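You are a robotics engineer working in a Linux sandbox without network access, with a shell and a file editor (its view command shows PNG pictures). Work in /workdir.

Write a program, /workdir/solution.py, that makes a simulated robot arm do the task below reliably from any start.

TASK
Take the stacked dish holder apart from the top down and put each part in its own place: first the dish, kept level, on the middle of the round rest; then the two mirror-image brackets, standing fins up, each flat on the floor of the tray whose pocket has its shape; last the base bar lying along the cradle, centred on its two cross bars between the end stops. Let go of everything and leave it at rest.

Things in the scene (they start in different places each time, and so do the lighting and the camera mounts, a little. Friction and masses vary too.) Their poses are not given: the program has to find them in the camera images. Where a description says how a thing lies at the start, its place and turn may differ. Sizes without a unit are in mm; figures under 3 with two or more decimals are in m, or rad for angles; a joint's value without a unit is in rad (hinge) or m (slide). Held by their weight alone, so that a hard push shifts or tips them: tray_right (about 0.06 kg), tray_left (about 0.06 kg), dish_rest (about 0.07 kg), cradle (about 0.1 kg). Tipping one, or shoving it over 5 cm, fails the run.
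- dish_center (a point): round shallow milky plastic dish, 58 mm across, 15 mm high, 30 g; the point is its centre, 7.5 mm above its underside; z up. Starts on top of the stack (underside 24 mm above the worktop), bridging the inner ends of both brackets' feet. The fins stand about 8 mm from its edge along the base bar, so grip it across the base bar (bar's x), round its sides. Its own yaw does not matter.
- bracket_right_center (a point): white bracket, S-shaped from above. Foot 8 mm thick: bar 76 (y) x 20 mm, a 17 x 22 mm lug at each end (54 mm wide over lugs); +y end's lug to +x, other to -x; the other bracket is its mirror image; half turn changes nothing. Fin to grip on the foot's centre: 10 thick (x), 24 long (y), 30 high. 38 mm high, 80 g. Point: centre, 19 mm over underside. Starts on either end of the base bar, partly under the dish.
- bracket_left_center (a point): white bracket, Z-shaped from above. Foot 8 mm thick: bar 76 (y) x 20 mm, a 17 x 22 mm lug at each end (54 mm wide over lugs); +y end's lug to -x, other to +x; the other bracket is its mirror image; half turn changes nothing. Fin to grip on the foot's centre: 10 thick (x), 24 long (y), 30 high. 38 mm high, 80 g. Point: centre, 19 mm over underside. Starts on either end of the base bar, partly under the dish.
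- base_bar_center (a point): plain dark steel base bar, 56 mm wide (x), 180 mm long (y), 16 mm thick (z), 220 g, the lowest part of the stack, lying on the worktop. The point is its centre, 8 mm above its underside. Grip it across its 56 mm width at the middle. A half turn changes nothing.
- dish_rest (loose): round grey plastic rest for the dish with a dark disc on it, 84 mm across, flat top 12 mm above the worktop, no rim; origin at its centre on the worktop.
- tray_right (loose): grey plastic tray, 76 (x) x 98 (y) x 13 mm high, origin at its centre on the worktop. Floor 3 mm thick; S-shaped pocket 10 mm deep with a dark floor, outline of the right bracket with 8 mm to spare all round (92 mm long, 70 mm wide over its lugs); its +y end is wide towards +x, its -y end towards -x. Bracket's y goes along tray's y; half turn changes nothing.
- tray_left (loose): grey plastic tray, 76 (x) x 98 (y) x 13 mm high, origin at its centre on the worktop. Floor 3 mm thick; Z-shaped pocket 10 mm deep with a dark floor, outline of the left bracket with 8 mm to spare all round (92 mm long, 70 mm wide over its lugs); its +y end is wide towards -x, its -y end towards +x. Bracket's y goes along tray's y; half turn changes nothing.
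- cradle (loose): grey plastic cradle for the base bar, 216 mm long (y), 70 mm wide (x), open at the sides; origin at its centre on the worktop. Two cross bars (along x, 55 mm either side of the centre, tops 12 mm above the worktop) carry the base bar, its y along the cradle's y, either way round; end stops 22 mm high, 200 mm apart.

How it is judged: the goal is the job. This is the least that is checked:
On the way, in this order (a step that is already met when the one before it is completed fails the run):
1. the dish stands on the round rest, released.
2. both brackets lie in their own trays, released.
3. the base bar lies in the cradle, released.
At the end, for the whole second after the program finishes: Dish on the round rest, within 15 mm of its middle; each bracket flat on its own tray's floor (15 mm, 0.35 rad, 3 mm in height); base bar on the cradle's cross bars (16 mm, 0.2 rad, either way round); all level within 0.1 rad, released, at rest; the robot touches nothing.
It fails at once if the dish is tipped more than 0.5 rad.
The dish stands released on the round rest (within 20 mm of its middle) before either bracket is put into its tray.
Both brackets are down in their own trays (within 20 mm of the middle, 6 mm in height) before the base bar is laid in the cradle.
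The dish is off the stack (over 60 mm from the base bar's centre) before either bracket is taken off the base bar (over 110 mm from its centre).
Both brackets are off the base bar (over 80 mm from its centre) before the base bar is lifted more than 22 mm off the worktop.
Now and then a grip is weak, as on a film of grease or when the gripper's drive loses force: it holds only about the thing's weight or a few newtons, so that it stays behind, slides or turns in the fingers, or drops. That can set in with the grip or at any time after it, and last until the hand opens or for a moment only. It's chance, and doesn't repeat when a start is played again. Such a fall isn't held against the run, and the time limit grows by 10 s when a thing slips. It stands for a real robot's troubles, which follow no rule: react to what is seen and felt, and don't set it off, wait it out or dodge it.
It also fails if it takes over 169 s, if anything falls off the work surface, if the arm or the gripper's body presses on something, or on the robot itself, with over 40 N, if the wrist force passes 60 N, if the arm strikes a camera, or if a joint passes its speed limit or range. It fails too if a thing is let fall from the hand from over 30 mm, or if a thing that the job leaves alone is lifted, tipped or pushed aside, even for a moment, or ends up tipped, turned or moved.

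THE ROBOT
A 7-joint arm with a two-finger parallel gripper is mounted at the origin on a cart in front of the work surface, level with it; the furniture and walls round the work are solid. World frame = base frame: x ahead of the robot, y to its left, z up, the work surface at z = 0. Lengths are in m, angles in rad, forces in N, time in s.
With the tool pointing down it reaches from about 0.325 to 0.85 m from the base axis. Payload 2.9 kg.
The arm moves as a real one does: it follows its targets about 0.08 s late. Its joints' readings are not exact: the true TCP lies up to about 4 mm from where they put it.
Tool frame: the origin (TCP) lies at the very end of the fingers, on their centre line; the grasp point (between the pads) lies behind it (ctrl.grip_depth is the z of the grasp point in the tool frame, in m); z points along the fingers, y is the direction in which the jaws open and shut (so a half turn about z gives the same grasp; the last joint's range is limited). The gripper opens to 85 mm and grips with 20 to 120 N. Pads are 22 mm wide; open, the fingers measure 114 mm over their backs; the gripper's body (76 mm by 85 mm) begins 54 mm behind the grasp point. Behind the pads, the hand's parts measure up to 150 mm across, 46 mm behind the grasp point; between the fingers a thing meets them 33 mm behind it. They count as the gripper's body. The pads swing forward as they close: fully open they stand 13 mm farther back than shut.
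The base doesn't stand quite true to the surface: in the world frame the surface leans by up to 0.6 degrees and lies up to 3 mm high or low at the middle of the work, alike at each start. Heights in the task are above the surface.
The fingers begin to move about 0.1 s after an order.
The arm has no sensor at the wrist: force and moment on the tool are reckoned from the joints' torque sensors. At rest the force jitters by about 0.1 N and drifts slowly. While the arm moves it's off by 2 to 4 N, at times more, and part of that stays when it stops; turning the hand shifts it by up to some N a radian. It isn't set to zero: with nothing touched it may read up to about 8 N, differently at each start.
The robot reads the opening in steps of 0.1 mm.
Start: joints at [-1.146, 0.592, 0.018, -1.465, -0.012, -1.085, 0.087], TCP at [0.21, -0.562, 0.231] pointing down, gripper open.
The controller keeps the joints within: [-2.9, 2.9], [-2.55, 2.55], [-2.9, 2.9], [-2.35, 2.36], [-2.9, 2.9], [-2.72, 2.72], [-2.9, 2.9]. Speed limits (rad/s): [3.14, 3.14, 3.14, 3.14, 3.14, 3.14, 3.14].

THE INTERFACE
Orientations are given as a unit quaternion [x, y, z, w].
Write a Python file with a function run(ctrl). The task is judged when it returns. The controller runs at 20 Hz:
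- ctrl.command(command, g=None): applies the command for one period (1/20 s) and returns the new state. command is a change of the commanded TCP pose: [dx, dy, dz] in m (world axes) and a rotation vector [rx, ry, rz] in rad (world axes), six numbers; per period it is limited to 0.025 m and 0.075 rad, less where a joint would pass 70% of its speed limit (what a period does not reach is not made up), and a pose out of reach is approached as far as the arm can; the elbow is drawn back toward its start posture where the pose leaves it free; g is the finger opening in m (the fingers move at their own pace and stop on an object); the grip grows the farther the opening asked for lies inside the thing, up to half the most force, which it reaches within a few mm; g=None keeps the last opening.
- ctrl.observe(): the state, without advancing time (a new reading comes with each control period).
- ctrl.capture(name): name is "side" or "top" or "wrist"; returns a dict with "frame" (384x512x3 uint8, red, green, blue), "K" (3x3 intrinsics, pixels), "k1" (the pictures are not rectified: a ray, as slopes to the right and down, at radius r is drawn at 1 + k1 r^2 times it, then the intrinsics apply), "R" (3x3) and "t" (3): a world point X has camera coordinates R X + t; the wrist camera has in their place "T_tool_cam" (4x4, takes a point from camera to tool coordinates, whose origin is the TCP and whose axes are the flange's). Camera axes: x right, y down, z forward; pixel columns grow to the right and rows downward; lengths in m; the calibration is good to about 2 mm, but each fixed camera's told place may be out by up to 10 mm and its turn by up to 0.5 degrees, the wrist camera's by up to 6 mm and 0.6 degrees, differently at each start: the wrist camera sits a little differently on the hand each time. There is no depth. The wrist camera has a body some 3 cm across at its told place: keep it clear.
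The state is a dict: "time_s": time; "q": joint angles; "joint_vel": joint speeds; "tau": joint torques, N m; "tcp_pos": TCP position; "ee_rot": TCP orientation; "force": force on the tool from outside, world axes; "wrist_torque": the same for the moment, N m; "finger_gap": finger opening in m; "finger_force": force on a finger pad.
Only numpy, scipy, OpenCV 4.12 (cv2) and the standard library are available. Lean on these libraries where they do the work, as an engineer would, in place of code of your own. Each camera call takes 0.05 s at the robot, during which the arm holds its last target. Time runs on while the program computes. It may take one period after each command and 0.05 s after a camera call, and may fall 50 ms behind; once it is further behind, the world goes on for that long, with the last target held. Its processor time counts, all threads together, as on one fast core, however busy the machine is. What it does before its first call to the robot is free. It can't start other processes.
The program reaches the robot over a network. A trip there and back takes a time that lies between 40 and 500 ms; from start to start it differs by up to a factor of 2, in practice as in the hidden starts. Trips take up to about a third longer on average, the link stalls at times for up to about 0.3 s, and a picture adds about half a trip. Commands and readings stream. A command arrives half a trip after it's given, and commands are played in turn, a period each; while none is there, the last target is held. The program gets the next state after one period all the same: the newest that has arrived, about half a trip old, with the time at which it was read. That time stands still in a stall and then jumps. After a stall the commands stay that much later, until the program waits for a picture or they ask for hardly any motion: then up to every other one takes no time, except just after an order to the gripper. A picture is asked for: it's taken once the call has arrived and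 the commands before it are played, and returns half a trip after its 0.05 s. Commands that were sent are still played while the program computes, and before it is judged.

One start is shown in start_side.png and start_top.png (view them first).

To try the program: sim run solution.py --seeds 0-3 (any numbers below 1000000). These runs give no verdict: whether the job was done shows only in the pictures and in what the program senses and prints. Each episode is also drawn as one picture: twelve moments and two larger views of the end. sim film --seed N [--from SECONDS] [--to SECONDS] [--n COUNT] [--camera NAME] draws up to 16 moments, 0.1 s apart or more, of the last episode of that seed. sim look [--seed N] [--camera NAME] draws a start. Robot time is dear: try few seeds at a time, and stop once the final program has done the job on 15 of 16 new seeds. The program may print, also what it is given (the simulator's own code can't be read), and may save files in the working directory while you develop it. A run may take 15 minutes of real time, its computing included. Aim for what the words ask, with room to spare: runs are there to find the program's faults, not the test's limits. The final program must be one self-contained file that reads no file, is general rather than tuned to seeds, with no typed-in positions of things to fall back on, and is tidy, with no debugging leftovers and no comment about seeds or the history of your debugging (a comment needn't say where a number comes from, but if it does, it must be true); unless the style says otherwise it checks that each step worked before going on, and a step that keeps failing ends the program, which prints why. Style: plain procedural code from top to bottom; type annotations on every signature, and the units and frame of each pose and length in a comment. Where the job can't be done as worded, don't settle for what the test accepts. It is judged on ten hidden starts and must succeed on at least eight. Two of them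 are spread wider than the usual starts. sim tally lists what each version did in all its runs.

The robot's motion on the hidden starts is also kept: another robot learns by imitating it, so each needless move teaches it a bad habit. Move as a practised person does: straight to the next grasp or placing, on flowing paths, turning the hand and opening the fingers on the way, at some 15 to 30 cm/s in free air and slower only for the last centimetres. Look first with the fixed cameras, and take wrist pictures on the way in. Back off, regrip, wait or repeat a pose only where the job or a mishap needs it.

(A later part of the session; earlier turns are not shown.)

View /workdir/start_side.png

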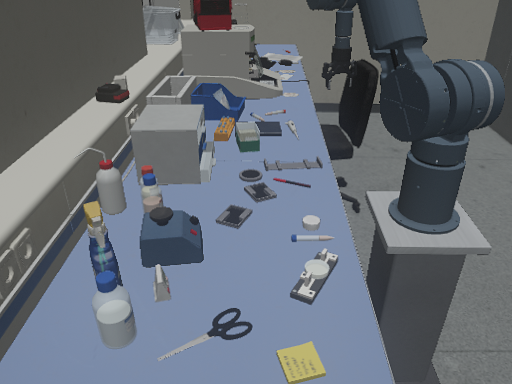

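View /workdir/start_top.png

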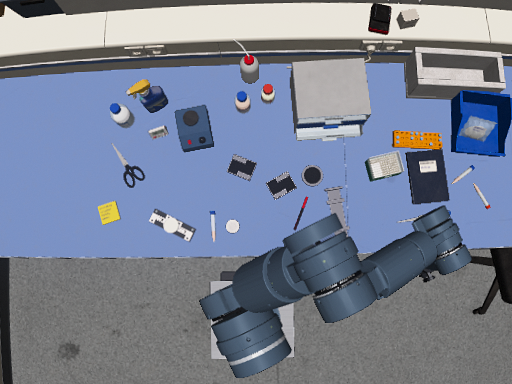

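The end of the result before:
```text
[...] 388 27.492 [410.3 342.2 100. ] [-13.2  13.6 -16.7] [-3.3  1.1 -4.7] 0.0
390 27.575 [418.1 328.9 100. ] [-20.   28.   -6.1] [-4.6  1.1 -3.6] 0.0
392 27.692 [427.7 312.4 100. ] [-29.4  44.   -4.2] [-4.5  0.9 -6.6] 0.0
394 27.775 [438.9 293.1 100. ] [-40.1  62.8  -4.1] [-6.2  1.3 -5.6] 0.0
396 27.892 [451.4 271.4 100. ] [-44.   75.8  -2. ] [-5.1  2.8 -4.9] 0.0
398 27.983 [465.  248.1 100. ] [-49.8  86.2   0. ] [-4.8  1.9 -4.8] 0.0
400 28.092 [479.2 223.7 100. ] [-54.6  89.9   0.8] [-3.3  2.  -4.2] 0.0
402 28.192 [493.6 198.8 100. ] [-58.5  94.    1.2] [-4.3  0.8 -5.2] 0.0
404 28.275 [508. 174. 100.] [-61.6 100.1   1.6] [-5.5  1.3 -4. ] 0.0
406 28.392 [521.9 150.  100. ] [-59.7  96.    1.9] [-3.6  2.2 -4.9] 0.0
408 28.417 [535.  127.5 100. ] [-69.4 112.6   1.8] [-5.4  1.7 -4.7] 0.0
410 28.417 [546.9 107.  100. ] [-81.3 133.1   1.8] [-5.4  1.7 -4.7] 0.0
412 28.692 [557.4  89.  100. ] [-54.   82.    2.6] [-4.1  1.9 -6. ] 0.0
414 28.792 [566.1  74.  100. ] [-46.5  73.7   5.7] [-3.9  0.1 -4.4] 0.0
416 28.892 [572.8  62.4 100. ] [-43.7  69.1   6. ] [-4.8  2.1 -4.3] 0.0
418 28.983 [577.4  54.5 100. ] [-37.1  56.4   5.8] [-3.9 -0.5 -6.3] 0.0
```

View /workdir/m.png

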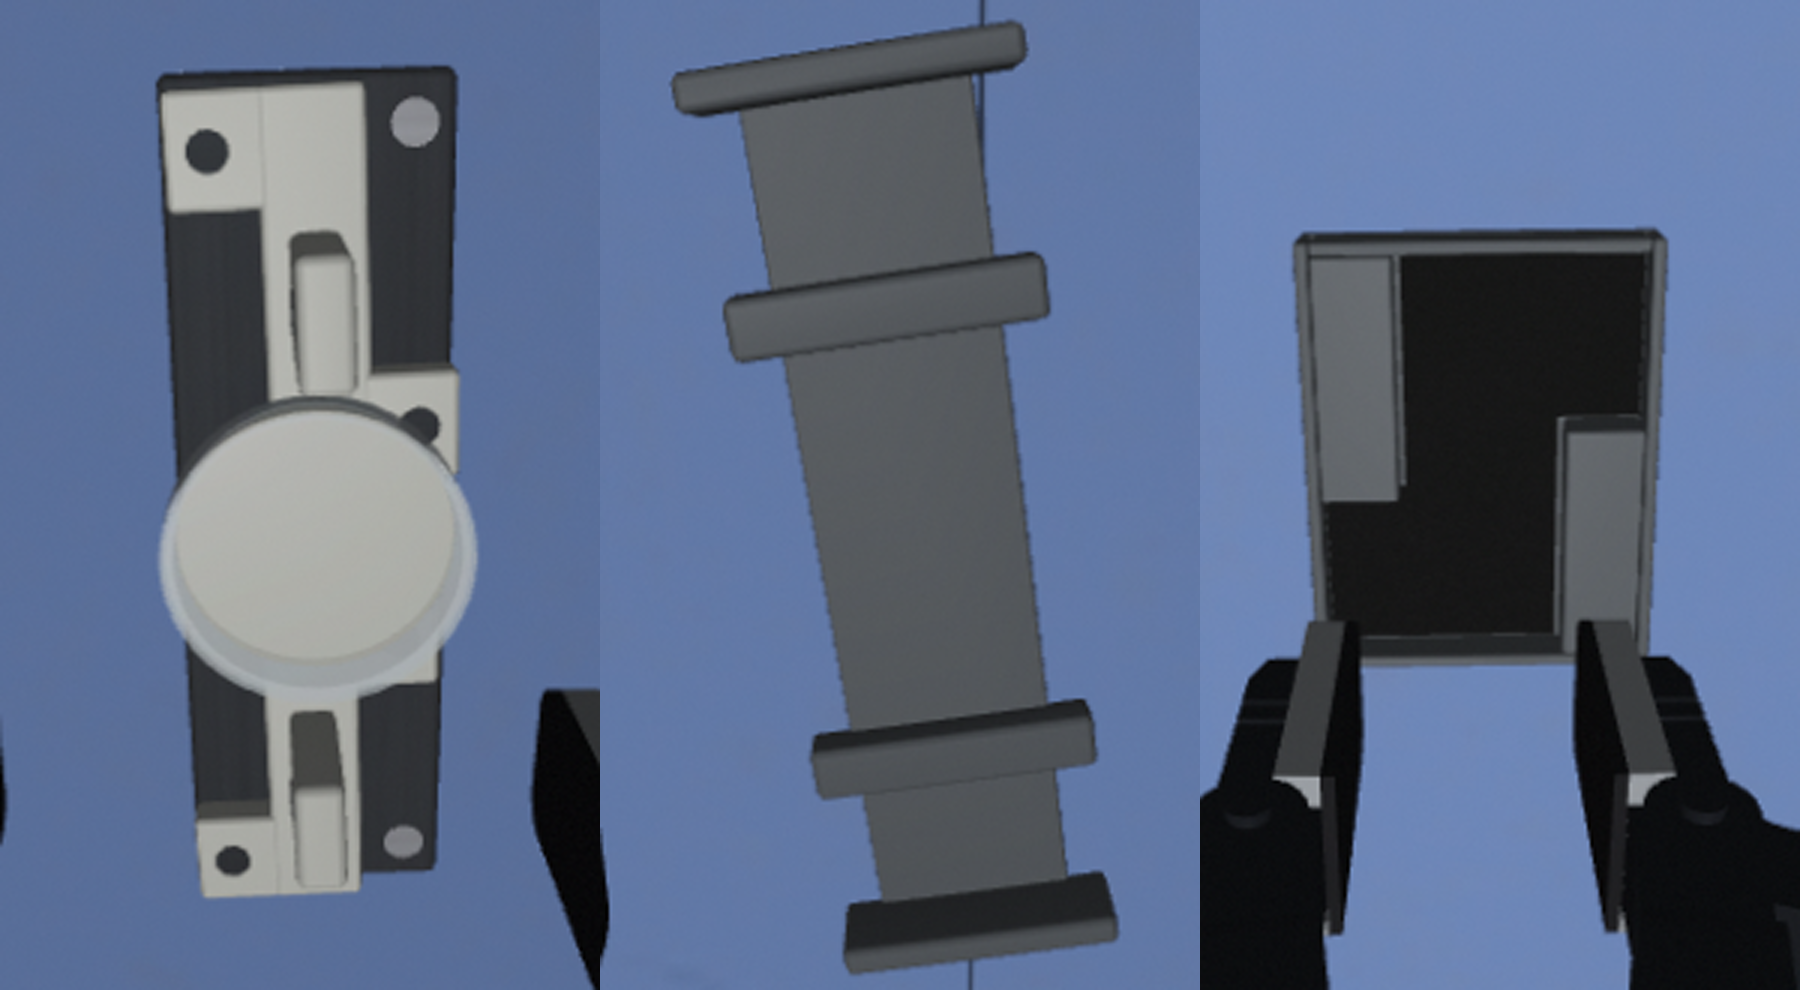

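```bash
cd /workdir; for s in $(seq 16 47); do f=$(sim look --seed $s --camera top | cut -d' ' -f2); cp $f data/top$s.png; done
python3 -c "
import cv2,numpy as np,pickle
I=[cv2.imread(f'data/top{s}.png')[80:280,80:420] for s in range(16,46)]
cv2.imwrite('m.png',np.vstack([np.hstack(I[i*5:i*5+5]) for i in range(6)]))
d=pickle.load(open('data/g0.pkl','rb'))
z=lambda im:cv2.resize(im,None,fx=4,fy=4,interpolation=cv2.INTER_CUBIC)
cv2.imwrite('m2.png',np.hstack([z(d['top']['frame'][40:220,160:420]),z(d['side']['frame'][100:280,100:300])])[...,::-1])
"
```

View /workdir/m.png

View /workdir/m2.png

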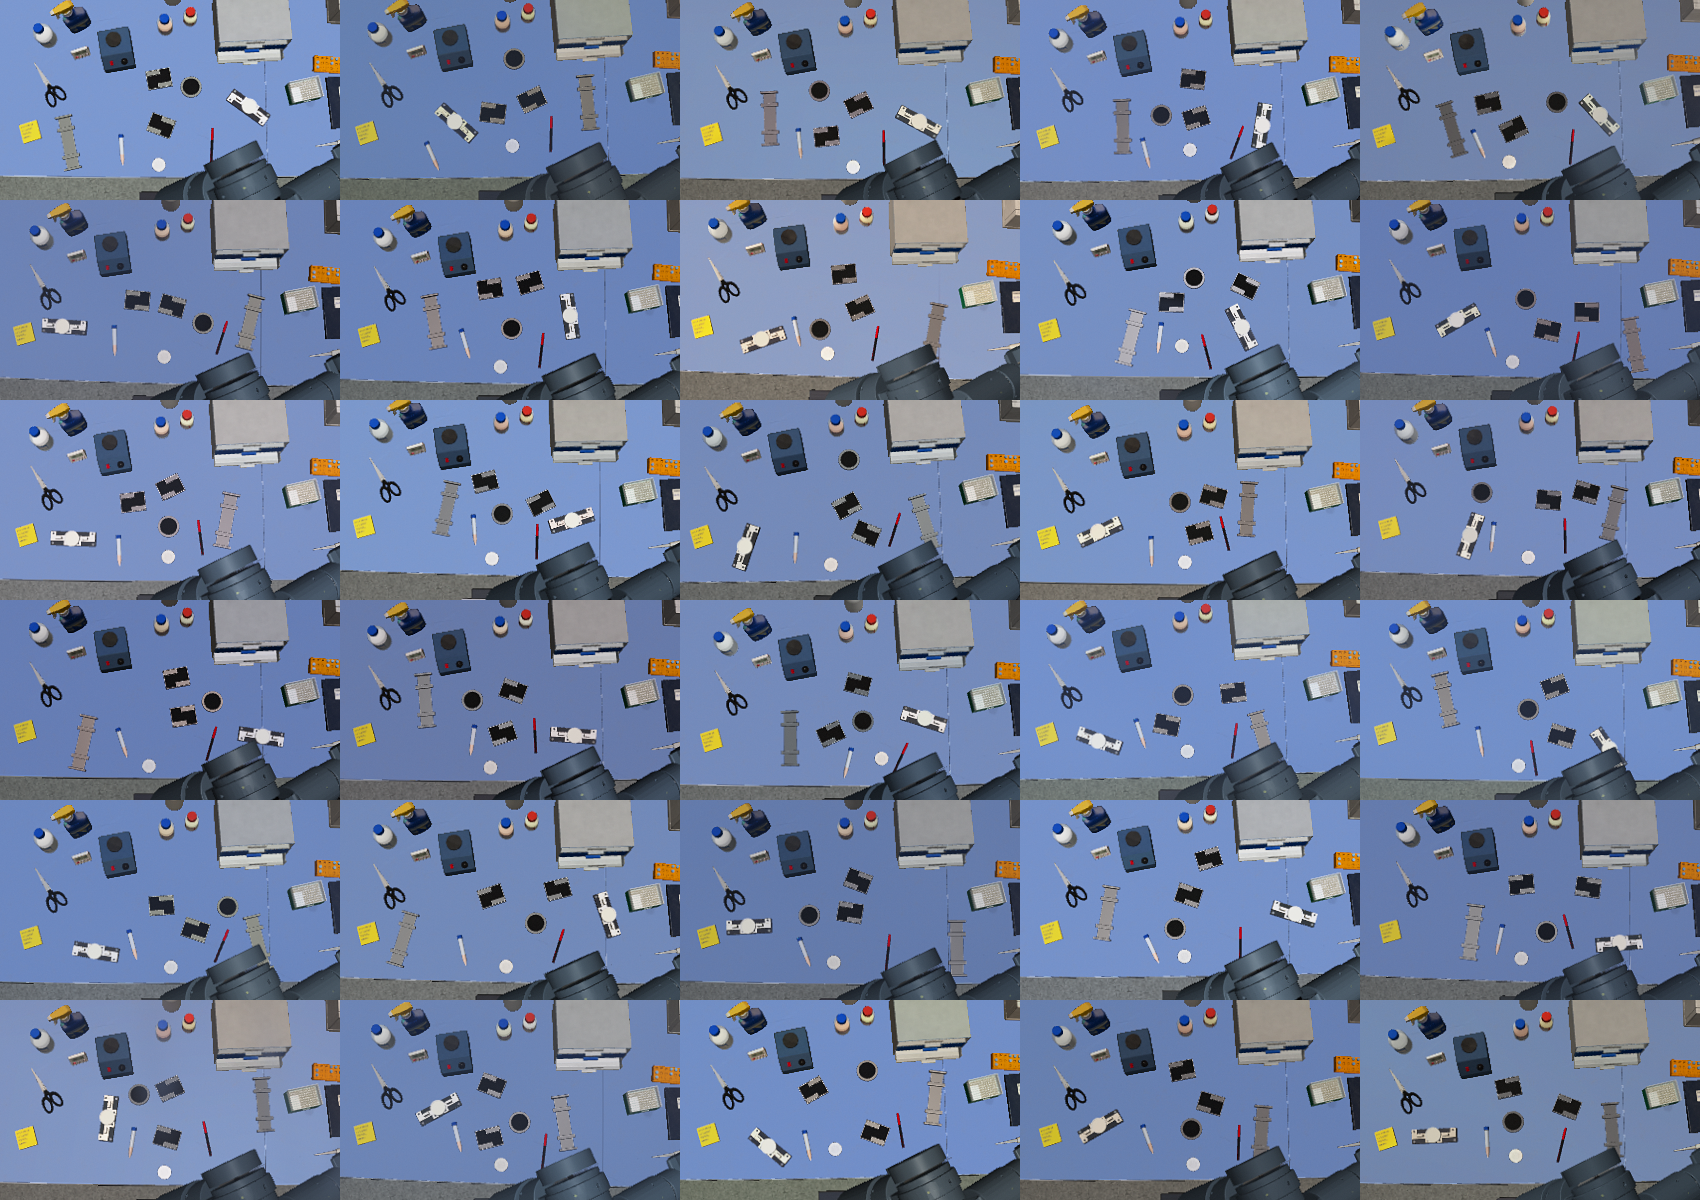

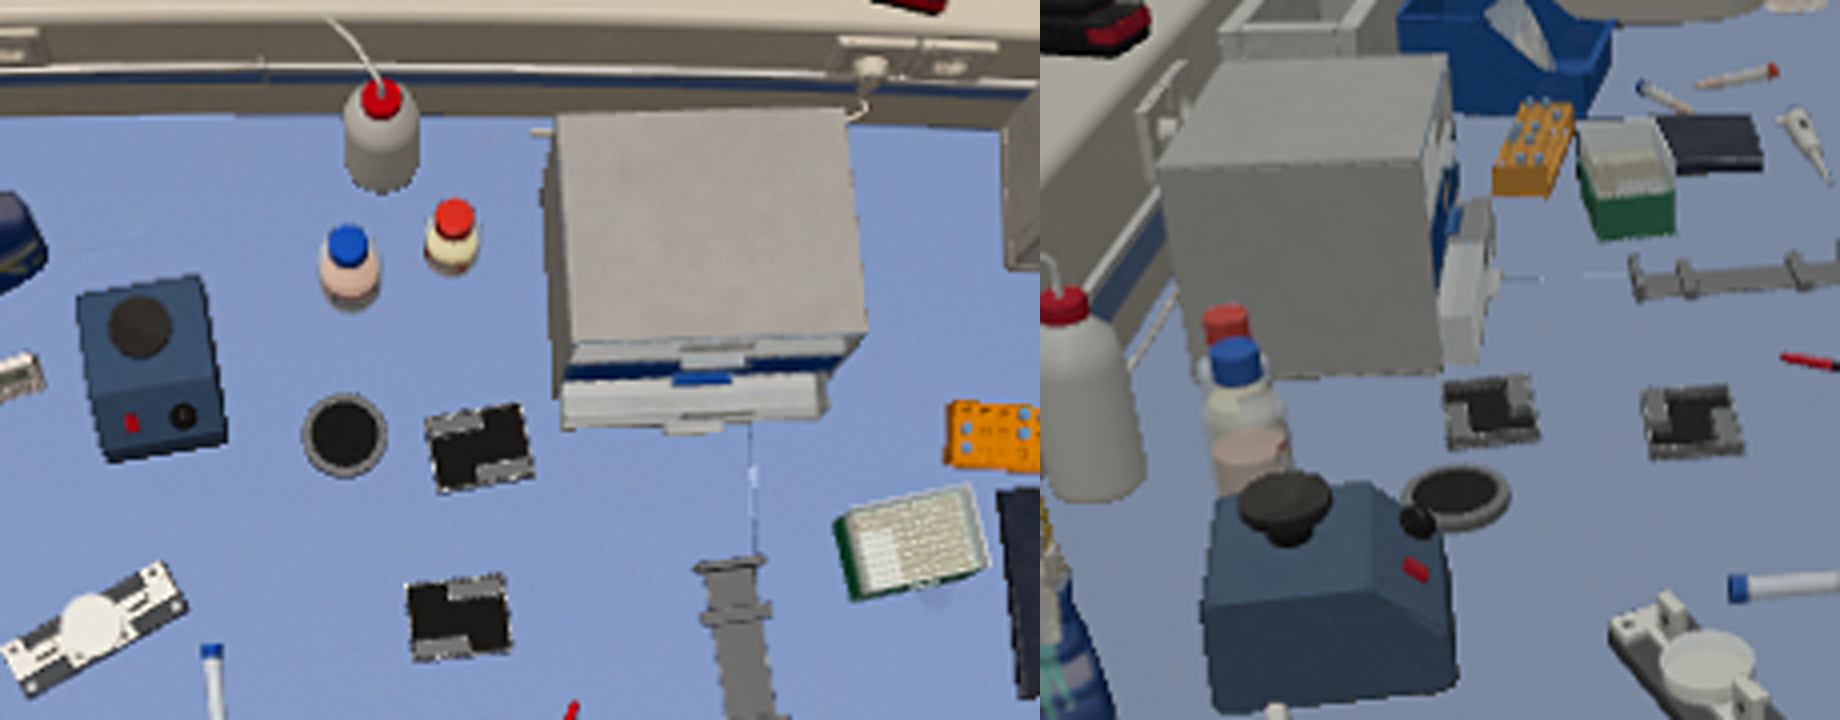

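```bash
cd /workdir; cat > p1.py <<'E'
"""Takes the dish holder apart and puts each part in its own place.

Lengths are in m, angles in rad, forces in N. A pose is a 4x4 matrix that takes points from a
thing's own frame to the world (robot base) frame, unless its comment names another frame. A
thing's own frame has the axes of the task's description and its origin in the middle of its
underside. The shapes alone are written in mm.
"""
from typing import Any

import cv2
import numpy as np
from scipy.ndimage import gaussian_filter1d
from scipy.optimize import least_squares
from scipy.spatial.transform import Rotation, Slerp

Array = np.ndarray
Record = dict[str, Any]

cv2.setNumThreads(1)

# ---------------------------------------------------------------------------------------------
# Poses
# ---------------------------------------------------------------------------------------------


def pose_of(position: Any = (0, 0, 0), rotvec: Any = (0, 0, 0)) -> Array:
    """The pose with this position (m) and rotation vector (rad), both in the parent frame."""
    pose = np.eye(4)
    pose[:3, :3] = cv2.Rodrigues(np.array(rotvec, float))[0]
    pose[:3, 3] = position
    return pose


def apply(pose: Array, points: Array) -> Array:
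    """Points (m) taken from the pose's own frame to its parent frame."""
    return points @ pose[:3, :3].T + pose[:3, 3]


def shifted(pose: Array, shift: Any) -> Array:
    """The pose moved by a shift (m, parent frame)."""
    return pose_of(shift) @ pose


def turned(pose: Array, angle: float) -> Array:
    """The pose turned by an angle (rad) about its own z."""
    return pose @ pose_of(rotvec=(0, 0, angle))


def yaw_of(pose: Array) -> float:
    """Heading (rad) of the pose's x axis in the parent frame."""
    return float(np.arctan2(pose[1, 0], pose[0, 0]))


def tilt_of(pose: Array) -> float:
    """Angle (rad) between the pose's z axis and the parent frame's."""
    return float(np.arccos(np.clip(pose[2, 2], -1, 1)))


def levelled(pose: Array) -> Array:
    """The pose with its tilt taken out."""
    return pose_of(pose[:3, 3], (0, 0, yaw_of(pose)))


def wrap(angle: float) -> float:
    """The angle (rad) brought into -pi..pi."""
    return (angle + np.pi) % (2 * np.pi) - np.pi


# ---------------------------------------------------------------------------------------------
# Shapes: convex pieces, each the array of its corners (m, the thing's own frame)
# ---------------------------------------------------------------------------------------------

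WORKTOP, DARK, GREY, WHITE = range(4)  # the tones that pixels are sorted into


def box(x0: float, x1: float, y0: float, y1: float, z0: float, z1: float) -> Array:
    """Corners (m) of a box given in mm."""
    return np.array([(x, y, z) for z in {z0, z1} for x in (x0, x1) for y in (y0, y1)]) / 1000


def disc(radius: float, z0: float, z1: float, x: float = 0, y: float = 0) -> Array:
    """Rim points (m) of an upright cylinder given in mm."""
    angles = np.linspace(0, 2 * np.pi, 36 if radius > 10 else 12, endpoint=False)
    return np.array([(x + radius * np.cos(a), y + radius * np.sin(a), z)
                     for z in {z0, z1} for a in angles]) / 1000


def paired(*pieces: Array) -> list[Array]:
    """The pieces together with their images under a half turn about z."""
    return [piece * (sign, sign, 1) for piece in pieces for sign in (1, -1)]


def shape(paint: list[tuple[int, list[Array]]], edges: list[Record], period: float) -> Record:
    """A thing's looks: its tones, painted in order, the edges to fit, its symmetry turn (rad)."""
    return {"paint": paint, "edges": edges, "period": period,
            "solid": [piece for _, pieces in paint for piece in pieces]}


def edge(pieces: list[Array], channel: str, sign: int, hidden_by: Any = ()) -> Record:
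    """The outline of some pieces, across which a channel rises (+1) or falls (-1) outwards."""
    return {"pieces": pieces, "channel": channel, "sign": sign, "hidden_by": list(hidden_by)}


def bracket_shape(hand: int) -> Record:
    """The right (hand = 1) or left (hand = -1) bracket."""
    foot = [box(-10, 10, -38, 38, 8, 8), *paired(box(10 * hand, 27 * hand, 16, 38, 8, 8))]
    sides = [box(-10, 10, -38, 38, 0, 8), *paired(box(10 * hand, 27 * hand, 16, 38, 0, 8))]
    fin = [box(-5, 5, -12, 12, 8, 38)]
    holes = paired(disc(4, 8, 8, 18.5 * hand, 27))
    return shape([(GREY, sides), (WHITE, foot + fin)],
                 [edge(foot, "light", -1, fin), edge(holes, "light", 1, fin),
                  edge([box(-4.5, 4.5, -11.5, 11.5, 38, 38)], "light", -1)], np.pi)


def tray_shape(hand: int) -> Record:
    """The tray for the right (hand = 1) or left (hand = -1) bracket."""
    body = [box(-38, 38, -49, 49, 0.4, 12.6)]
    blocks = paired(box(-18 * hand, -35 * hand, -8, 46, 13, 13))
    return shape([(GREY, body), (DARK, [box(-35, 35, -46, 46, 13, 13)]), (GREY, blocks)],
                 [edge(body, "blue", 1)], np.pi)


BAR_BODY = [box(-28, 28, -90, 90, 0.5, 15.5)]
DISH_BODY = [disc(29, 0, 15)]
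REST_BODY, REST_DISC = [disc(42, 0, 12)], [disc(33, 12, 12)]
CRADLE_BODY = [box(-25, 25, -100, 100, 0, 3),
               *paired(box(-35, 35, 49, 61, 0.5, 11.5), box(-35, 35, 100, 108, 0.5, 21.5))]
SHAPES = {
    "dish": shape([(WHITE, DISH_BODY)],
                  [edge([disc(29, 15, 15)], "light", -1), edge([disc(26, 5, 5)], "blue", 1)], 0.0),
    "right bracket": bracket_shape(1),
    "left bracket": bracket_shape(-1),
    "base bar": shape([(DARK, BAR_BODY)], [edge(BAR_BODY, "blue", 1)], np.pi),
    "rest": shape([(GREY, REST_BODY), (DARK, REST_DISC)],
                  [edge(REST_BODY, "blue", 1), edge(REST_DISC, "light", 1)], 0.0),
    "right tray": tray_shape(1),
    "left tray": tray_shape(-1),
    "cradle": shape([(GREY, CRADLE_BODY)], [edge(CRADLE_BODY, "blue", 1)], np.pi),
}
# Where the parts lie at the start (m, base bar's frame, with its +y towards the right bracket).
STACKED = {"base bar": (0, 0, 0), "right bracket": (0, 0.049, 0.016),
           "left bracket": (0, -0.049, 0.016), "dish": (0, 0, 0.024)}
SHAPES["stack"] = shape([(tone, [piece + at for piece in pieces]) for name, at in STACKED.items()
                         for tone, pieces in SHAPES[name]["paint"]], [], 2 * np.pi)


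def pad_setback(gap: float) -> float:
    """How far (m) the pads' ends stand behind the TCP at a finger opening (m)."""
    return 0.0572 - float(np.sqrt(0.0572 ** 2 - (gap / 2 - 0.006) ** 2))


def pad_pieces(gap: float) -> list[Array]:
    """The two pads (m, tool frame) at a finger opening (m)."""
    return paired(box(-11, 11, 0, 7, -37.5, 0) + (0, gap / 2, -pad_setback(gap)))


def finger_pieces(gap: float) -> list[Array]:
    """Hulls (m, tool frame) round the fingers behind the pads, at a finger opening (m)."""
    root = (0, gap / 2, -pad_setback(gap))
    finger = np.vstack([box(-12, 12, 5, 16, -16, -11), box(-16, 16, 0, 28, -52, -40)]) + root
    links = np.vstack([box(-21, 21, -2, 28, -52, -38) + root, box(-21, 21, 5, 68, -100, -85)])
    return paired(finger, links)


def placed(pieces: list[Array], pose: Array) -> list[Array]:
    """The pieces (m) taken from their own frame to the pose's parent frame."""
    return [apply(pose, piece) for piece in pieces]


# ---------------------------------------------------------------------------------------------
# Vision
# ---------------------------------------------------------------------------------------------


def make_view(shot: Record, camera: Array) -> Record:
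    """A picture with its camera's pose and two channels, each 1 on the bare worktop."""
    red, green, blue = cv2.split(shot["frame"].astype(np.float32))
    blueness = blue - red
    bare = (blueness[::4, ::4] > 0.2 * blue[::4, ::4]) & (blue[::4, ::4] > 100)
    bare |= not bare.any()
    return {"K": np.array(shot["K"]), "k1": shot["k1"], "camera": camera,
            "from_world": np.linalg.inv(camera),
            "blue": blueness / max(np.median(blueness[::4, ::4][bare]), 20),
            "light": (red + green) / np.median((red + green)[::4, ::4][bare])}


def project(view: Record, points: Array) -> Array:
    """Pixels at which points (m, world frame) are drawn."""
    local = apply(view["from_world"], points)
    slopes = local[..., :2] / np.maximum(local[..., 2:], 0.01)
    squared = np.minimum(np.sum(slopes ** 2, axis=-1, keepdims=True), 1.0)
    return slopes * (1 + view["k1"] * squared) * np.diag(view["K"])[:2] + view["K"][:2, 2]


def fill(image: Array, pixels: Array, value: Any) -> None:
    """Paints the convex hull of some pixel positions."""
    cv2.fillConvexPoly(image, cv2.convexHull(np.int32(np.round(pixels * 16))), value, shift=4)


def cover(view: Record, pieces: list[Array]) -> Array:
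    """Mask of the pixels that some pieces (m, world frame) cover."""
    mask = np.zeros(view["light"].shape, np.uint8)
    for piece in pieces:
        fill(mask, project(view, piece), 1)
    return mask


def sample(image: Array, pixels: Array, outside: float = 0.0) -> Array:
    """The image's values at a 2-D array of pixel positions."""
    return cv2.remap(image, pixels.astype(np.float32), None, cv2.INTER_LINEAR, borderValue=outside)


def ramp(values: Array, low: float, high: float) -> Array:
    """0 at low, 1 at high, linear between them."""
    return np.clip((values - low) / (high - low), 0, 1)


def tone_map(view: Record, area: Array, height: float, cell: float, blind: list[Array]) -> Array:
    """Each cell's share of the four tones, on a level grid; 0 where the view is blind.

    area is [[x0, y0], [x1, y1]]; it, height and cell are in m, world frame. Rows run along y.
    """
    xs, ys = np.meshgrid(*(np.arange(low, high, cell) for low, high in area.T))
    pixels = project(view, np.dstack([xs, ys, np.full_like(xs, height)]))
    blue, light = sample(view["blue"], pixels), sample(view["light"], pixels)
    worktop = ramp(blue, 0.4, 0.75) * ramp(light, 0.55, 0.75)
    dark, white = ramp(light, 0.72, 0.52), ramp(light, 1.25, 1.5)
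    tones = np.dstack([worktop, *((1 - worktop) * share for share in (dark, 1 - dark - white, white))])
    return tones * (1 - sample(cover(view, blind), pixels, 1))[..., None].astype(np.float32)


def sprite(name: str, yaw: float, lean: Array, height: float, cell: float) -> Array:
    """Tone template of a thing at a yaw (rad), with a fringe of worktop; its weights sum to 1.

    lean is the sight line's sideways run per unit of height; the thing is drawn on the level
    plane at this height (m, own frame) in cells of this size (m).
    """
    turn = pose_of(rotvec=(0, 0, yaw))
    flat = []
    for tone, pieces in SHAPES[name]["paint"]:
        flat += [(tone, (p[:, :2] + lean * (p[:, 2:] - height)) / cell) for p in placed(pieces, turn)]
    fringe = int(round(0.008 / cell))
    half = np.ceil(np.abs(np.vstack([p for _, p in flat])).max(axis=0)).astype(int) + fringe
    fine = np.zeros((3 * (2 * half[1] + 1), 3 * (2 * half[0] + 1), 4), np.uint8)
    for tone, corners in flat:
        fill(fine, 3 * (corners + half) + 1, tuple(255 * np.eye(4)[tone]))
    image = cv2.resize(fine, None, fx=1 / 3, fy=1 / 3, interpolation=cv2.INTER_AREA).astype(np.float32)
    body = image.sum(axis=2)
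    image[..., WORKTOP] = cv2.dilate(body, np.ones((2 * fringe + 1,) * 2)) - body
    image /= np.sqrt(np.maximum(image.sum(axis=(0, 1)), 1))
    return image / image.sum()


def search(view: Record, name: str, area: Array, base: float, yaws: Array, cell: float,
           blind: list[Array]) -> tuple[float, Array]:
    """Best template match of a level thing: its score (0..1) and its pose.

    area bounds the thing's origin, base is its underside's height (m, world frame).
    """
    corners = np.vstack(SHAPES[name]["solid"])
    height = 0.6 * corners[:, 2].max()
    sight = np.append(area.mean(axis=0), base + height) - view["camera"][:3, 3]
    sprites = [sprite(name, yaw, -sight[:2] / sight[2], height, cell) for yaw in yaws]
    pad = max(max(s.shape[:2]) for s in sprites) // 2
    tones = tone_map(view, area + [[-pad * cell], [pad * cell]], base + height, cell, blind)
    best = (-1.0, np.eye(4))
    for yaw, template in zip(yaws, sprites):
        rows, columns = pad - np.array(template.shape[:2]) // 2
        window = tones[rows:tones.shape[0] - rows, columns:tones.shape[1] - columns]
        _, score, _, at = cv2.minMaxLoc(cv2.matchTemplate(window, template, cv2.TM_CCORR))
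        if score > best[0]:
            best = (score, pose_of((*(area[0] + cell * np.array(at)), base), (0, 0, yaw)))
    return best


def outline(view: Record, feature: Record, pose: Array, blind: Array) -> tuple[Array, Array]:
    """Visible points (m, own frame) along an outline, and its outward normals in the picture."""
    points, normals = [], []
    for piece in feature["pieces"]:
        pixels = project(view, apply(pose, piece))
        ring = cv2.convexHull(pixels.astype(np.float32), returnPoints=False)[:, 0]
        after = np.roll(ring, -1)
        along = pixels[after] - pixels[ring]
        lengths = np.linalg.norm(along, axis=1) + 1e-9
        ends = np.append(0, np.cumsum(lengths))
        marks = np.arange(2.0, ends[-1], 4.0)
        side = np.searchsorted(ends, marks) - 1
        share = ((marks - ends[side]) / lengths[side])[:, None]
        points.append(piece[ring[side]] * (1 - share) + piece[after[side]] * share)
        normals.append(along[side, ::-1] * (1, -1) / lengths[side, None])
    points, normals = np.vstack(points), np.vstack(normals)
    pixels = project(view, apply(pose, points))
    own = cover(view, placed(feature["pieces"], pose))
    other = cv2.dilate(blind | cover(view, placed(feature["hidden_by"], pose)), np.ones((5, 5)))
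    free = (sample(own, (pixels + 2.5 * normals)[None], 1) | sample(other, pixels[None], 1))[0] == 0
    return points[free], normals[free]


def edge_offsets(image: Array, pixels: Array, normals: Array, reach: int) -> Array:
    """Distance (pixels) along each normal to the clearest rise near by; NaN if there is none."""
    steps = np.arange(-reach - 2, reach + 2.1, 0.5)
    profile = sample(image, pixels[:, None] + steps[:, None] * normals[:, None], np.nan)
    slope = np.nan_to_num(2 * gaussian_filter1d(profile, 1.4, axis=1, order=1, mode="nearest"))
    before, middle, after = slope[:, :-2], slope[:, 1:-1], slope[:, 2:]
    peaks = (middle > before) & (middle >= after) & (middle > 0.07)
    merit = peaks * middle * np.exp(-0.5 * (steps[1:-1] / reach) ** 2)
    pick = np.arange(len(pixels)), merit.argmax(axis=1)
    bend = np.minimum(before[pick] - 2 * middle[pick] + after[pick], -1e-6)
    offsets = steps[1:-1][pick[1]] + 0.25 * (before[pick] - after[pick]) / bend
    return np.where(peaks[pick], offsets, np.nan)


def fit(view: Record, features: list[Record], guess: Array, spread: Any, blind: list[Array],
        reaches: tuple[int, ...] = (9, 5, 3, 2)) -> tuple[float, Array]:
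    """Fits outlines to the picture's edges: the share of them that was found, and the pose.

    spread is how far the guess may be out along (m) and about (rad) its own axes; blind holds
    the pieces (m, world frame) that stand in the way.
    """
    spread, mask, change, share = np.array(spread), cover(view, blind), np.zeros(6), 0.0

    def moved(change: Array) -> Array:
        return guess @ pose_of(*np.split(change * spread, 2))

    def misses(change: Array) -> Array:
        return np.sum((project(view, apply(moved(change), points)) - targets) * normals, axis=1)

    def residuals(change: Array) -> Array:
        return np.append(0.3 * reach * np.arcsinh(misses(change) / (0.2 * reach)) ** 1 * weights, change)

    for reach in reaches:
        pose, rows = moved(change), []
        for feature in features:
            points, normals = outline(view, feature, pose, mask)
            if len(points):
                pixels = project(view, apply(pose, points))
                image = feature["sign"] * view[feature["channel"]]
                offsets = edge_offsets(image, pixels, normals, reach)[:, None]
                rows.append(np.hstack([points, normals, pixels + offsets * normals]))
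        rows = np.vstack(rows + [np.zeros((0, 7))])
        found = rows[~np.isnan(rows[:, -1])]
        if len(found) < 12:
            return 0.0, guess
        points, normals, targets = np.split(found, [3, 5], axis=1)
        weights = 1 / np.sqrt(1 + (misses(change) / (0.5 * reach)) ** 4)
        change = least_squares(residuals, change, method="lm", max_nfev=30, ftol=1e-3).x
        share = np.sum(np.abs(misses(change)) < 1.2) / len(rows)
    return float(share), moved(change)
E
cat > dev.py <<'E'
import numpy as np,cv2,pickle,time
from scipy.spatial.transform import Rotation
np.set_printoptions(suppress=True,linewidth=170,precision=2)
def fixed(M,c):
    T=np.eye(4);T[:3,:3]=c['R'];T[:3,3]=c['t'];return M.make_view(c,np.linalg.inv(T))
def tool(M,s): return M.pose_of(s['tcp_pos'],Rotation.from_quat(s['ee_rot']).as_rotvec())
def v6(T): return np.r_[T[:3,3]*1e3,np.degrees(Rotation.from_matrix(T[:3,:3]).as_euler('xyz'))]
def draw(M,img,view,feats,pose,blind,z,col=(255,0,0)):
    m=M.cover(view,blind)
    for f in feats:
        p,n=M.outline(view,f,pose,m)
        for q in M.project(view,M.apply(pose,p)): cv2.circle(img,tuple(np.int32(np.round((q+.5)*z-.5))),1,col,-1)
def big(f,z): return cv2.resize(f,None,fx=z,fy=z,interpolation=cv2.INTER_CUBIC)
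E
cat > t1.py <<'E'
from dev import *
import p1 as M
g=pickle.load(open('data/g0.pkl','rb'))
A=np.array([[.28,-.55],[.8,.55]])
for s in range(48):
    c=dict(g['top']);c['frame']=cv2.imread(f'data/top{s}.png')[...,::-1].copy();v=fixed(M,c);t=time.process_time();o=''
    for n in ('stack','cradle','rest','right tray','left tray'):
        per=min(M.SHAPES[n]['period'],np.pi)
        sc,p=M.search(v,n,A,0,np.arange(0,per+1e-3,np.pi/18)[:18],.005,[])
        o+=' | %s %.2f %4d %4d %4d'%(n[:2],sc,p[0,3]*1e3,p[1,3]*1e3,np.degrees(M.yaw_of(p)))
    print(s,o,round(time.process_time()-t,2))
E
python3 t1.py
```

```text
0  | st 0.74  500  260   29 | cr 0.85  460 -365  100 | re 0.91  690   25    0 | ri 0.86  510  -90   10 | le 0.87  680 -110   10 3.99
1  | st 0.73  485 -290   20 | cr 0.90  400  434   90 | re 0.92  560  130    0 | ri 0.89  540  -80   29 | le 0.87  730  -10  160 4.25
2  | st 0.65  505  275   80 | cr 0.88  515 -225   80 | re 0.91  705   59    0 | ri 0.87  605  -95  169 | le 0.89  515  -10  160 3.97
3  | st 0.74  505 -230   80 | cr 0.93  425  329   80 | re 0.92  495   69    0 | ri 0.87  555  -40   20 | le 0.88  700    0  150 4.36
4  | st 0.74  460  299  140 | cr 0.81  435 -300   80 | re 0.90  515  204    0 | ri 0.86  525 -135    0 | le 0.89  420   54  169 4.5
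5  | st 0.56  390 -345    0 | cr 0.87  420  395   80 | re 0.84  440  104    0 | ri 0.86  615   74   10 | le 0.82  520 -130   20 4.36
6  | st 0.66  440  385   70 | cr 0.86  500 -305   80 | re 0.90  570 -105    0 | ri 0.88  505  120   10 | le 0.88  705  -80  160 4.36
7  | st 0.69  515 -200  119 | cr 0.91  460  329  100 | re 0.93  505  -75    0 | ri 0.88  630  109  150 | le 0.88  645  -65   10 4.48
8  | st 0.73  445  414   40 | cr 0.85  500 -280   90 | re 0.90  580   34    0 | ri 0.86  495  -60  150 | le 0.89  695  -75   10 4.33
9  | st 0.74  550 -335  169 | cr 0.81  425  360  100 | re 0.84  495   10    0 | ri 0.83  620 -105   20 | le 0.79  695    5   20 4.14
10  | st 0.67  415  314   59 | cr 0.87  505 -305  100 | re 0.90  675   89    0 | ri 0.86  610  -65    0 | le 0.89  490  -35  169 3.16
11  | st 0.65  555  314  130 | cr 0.75  455 -330   80 | re 0.87  485  -45    0 | ri 0.86  460 -170  169 | le 0.85  455   74   20 3.39
12  | st 0.77  525 -205  169 | cr 0.87  405  459   70 | re 0.88  620  -50    0 | ri 0.87  620   79  150 | le 0.87  470   79  169 4.04
13  | st 0.68  530 -275   59 | cr 0.89  450  345   70 | re 0.92  715 -110    0 | ri 0.85  555   74   20 | le 0.90  555  -85   29 4.03
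14  | st 0.63  395 -225  169 | cr 0.93  455  209  100 | re 0.90  425   34    0 | ri 0.86  525  -65   10 | le 0.88  640   64  160 3.12
15  | st 0.65  450  224  160 | cr 0.56  435 -350   90 | re 0.85  560  -10    0 | ri 0.82  700   54   20 | le 0.81  545 -190  169 2.61
16  | st 0.73  540 -295  140 | cr 0.91  400  400  100 | re 0.90  620  -75    0 | ri 0.90  465   39  160 | le 0.90  650   49   10 2.69
17  | st 0.77  475  214  140 | cr 0.85  555 -295   90 | re 0.91  730  -10    0 | ri 0.86  565  -75   29 | le 0.89  515   74  169 2.59
18  | st 0.68  480 -255  150 | cr 0.87  495  319   90 | re 0.86  605  130    0 | ri 0.86  550  -25   20 | le 0.88  425   99   10 2.74
19  | st 0.64  470 -270   80 | cr 0.89  460  270   90 | re 0.91  505  120    0 | ri 0.89  495  -15   20 | le 0.87  650   -5  169 2.52
20  | st 0.64  505 -260  130 | cr 0.89  450  309  110 | re 0.85  560  -95    0 | ri 0.86  555  169   10 | le 0.85  450   69   20 2.52
21  | st 0.69  460  414    0 | cr 0.86  480 -300   80 | re 0.92  475 -120    0 | ri 0.87  545    0  160 | le 0.88  565  135  169 2.56
22  | st 0.75  505 -220  100 | cr 0.91  480  299  100 | re 0.90  455    0    0 | ri 0.90  610   84   10 | le 0.89  635  -70   20 2.62
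23  | st 0.65  410  345   20 | cr 0.76  445 -320   80 | re 0.93  450  125    0 | ri 0.88  535  -30   20 | le 0.85  670   29   10 2.62
24  | st 0.66  460 -190  119 | cr 0.73  420  235   80 | re 0.81  655  -10    0 | ri 0.81  620 -210  150 | le 0.79  555   79    0 2.56
25  | st 0.68  485  289   29 | cr 0.91  390 -395  100 | re 0.92  570   25    0 | ri 0.88  520 -215    0 | le 0.89  450  -60  169 3.21
26  | st 0.76  415  380    0 | cr 0.93  485 -210   80 | re 0.88  460   15    0 | ri 0.85  615   10   29 | le 0.85  560  150   10 3.56
27  | st 0.73  485 -230   20 | cr 0.91  535  255   80 | re 0.89  510   39    0 | ri 0.86  640  104   10 | le 0.85  555 -110   29 4.24
28  | st 0.66  385  405   70 | cr 0.81  480 -285  110 | re 0.87  730   15    0 | ri 0.90  435  -55  160 | le 0.88  545   20   29 4.24
29  | st 0.69  440  355   29 | cr 0.86  530 -215   90 | re 0.87  560   49    0 | ri 0.85  435  -30   10 | le 0.87  580  -85  160 4.19
30  | st 0.68  425  235   70 | cr 0.83  515 -315   80 | re 0.89  595  194    0 | ri 0.85  565  -65  169 | le 0.85  595 -215  160 4.31
31  | st 0.72  420 -345  169 | cr 0.91  400  339   80 | re 0.84  560 -155    0 | ri 0.82  505  -45   10 | le 0.83  655  -15   10 3.93
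32  | st 0.73  430 -235    0 | cr 0.89  565  339  100 | re 0.92  565  154    0 | ri 0.89  435   34   20 | le 0.89  600   -5  160 4.11
33  | st 0.75  490 -280  160 | cr 0.89  415  240   90 | re 0.86  485  -40    0 | ri 0.84  435   79   29 | le 0.86  630  -25  169 3.51
34  | st 0.66  405  355  160 | cr 0.67  415 -270  100 | re 0.92  585   34    0 | ri 0.87  470   99  169 | le 0.88  595 -160   10 3.86
35  | st 0.55  380 -295  130 | cr 0.88  570  339  100 | re 0.93  530   15    0 | ri 0.91  620  -90   20 | le 0.90  425 -115  160 4.0
36  | st 0.74  365  289  169 | cr 0.67  400 -330  100 | re 0.90  540 -215    0 | ri 0.86  545   39    0 | le 0.90  450  -90  160 3.93
37  | st 0.67  510 -365  110 | cr 0.88  410  424   70 | re 0.91  475  -90    0 | ri 0.86  610 -180   10 | le 0.90  580   79   20 3.17
38  | st 0.73  460  400    0 | cr 0.88  380 -405   90 | re 0.92  505  164    0 | ri 0.88  640  -25  160 | le 0.87  515    5  169 3.78
39  | st 0.68  510 -395  160 | cr 0.93  515  329   80 | re 0.92  455   64    0 | ri 0.88  730  -65   20 | le 0.90  585   15  160 2.63
40  | st 0.60  400 -335    0 | cr 0.89  440  229   80 | re 0.89  440  -55    0 | ri 0.89  615 -220  169 | le 0.84  625   39   10 3.68
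41  | st 0.72  495  245   80 | cr 0.87  550 -355   90 | re 0.89  590  130    0 | ri 0.86  610   10   20 | le 0.88  420   20  160 3.66
42  | st 0.75  530  284   29 | cr 0.92  475 -200  100 | re 0.90  480  -30    0 | ri 0.84  420   84   10 | le 0.89  625   79  160 3.74
43  | st 0.70  380  314  140 | cr 0.89  575 -325   80 | re 0.92  685  -60    0 | ri 0.90  605  150   29 | le 0.85  435  -90  160 3.48
44  | st 0.68  465  350   29 | cr 0.74  440 -265   80 | re 0.87  455    5    0 | ri 0.86  550  -70  160 | le 0.89  685   39   10 3.27
45  | st 0.70  425  375    0 | cr 0.73  450 -310  100 | re 0.91  480   74    0 | ri 0.85  615   94   10 | le 0.88  540 -135  160 3.87
46  | st 0.72  420  280   80 | cr 0.72  510 -305  100 | re 0.91  510   49    0 | ri 0.88  620   59   10 | le 0.89  535 -125  160 3.8
47  | st 0.75  435  255   80 | cr 0.79  480 -255  100 | re 0.91  605 -100    0 | ri 0.87  690   10   20 | le 0.86  545   25   20 3.28
```

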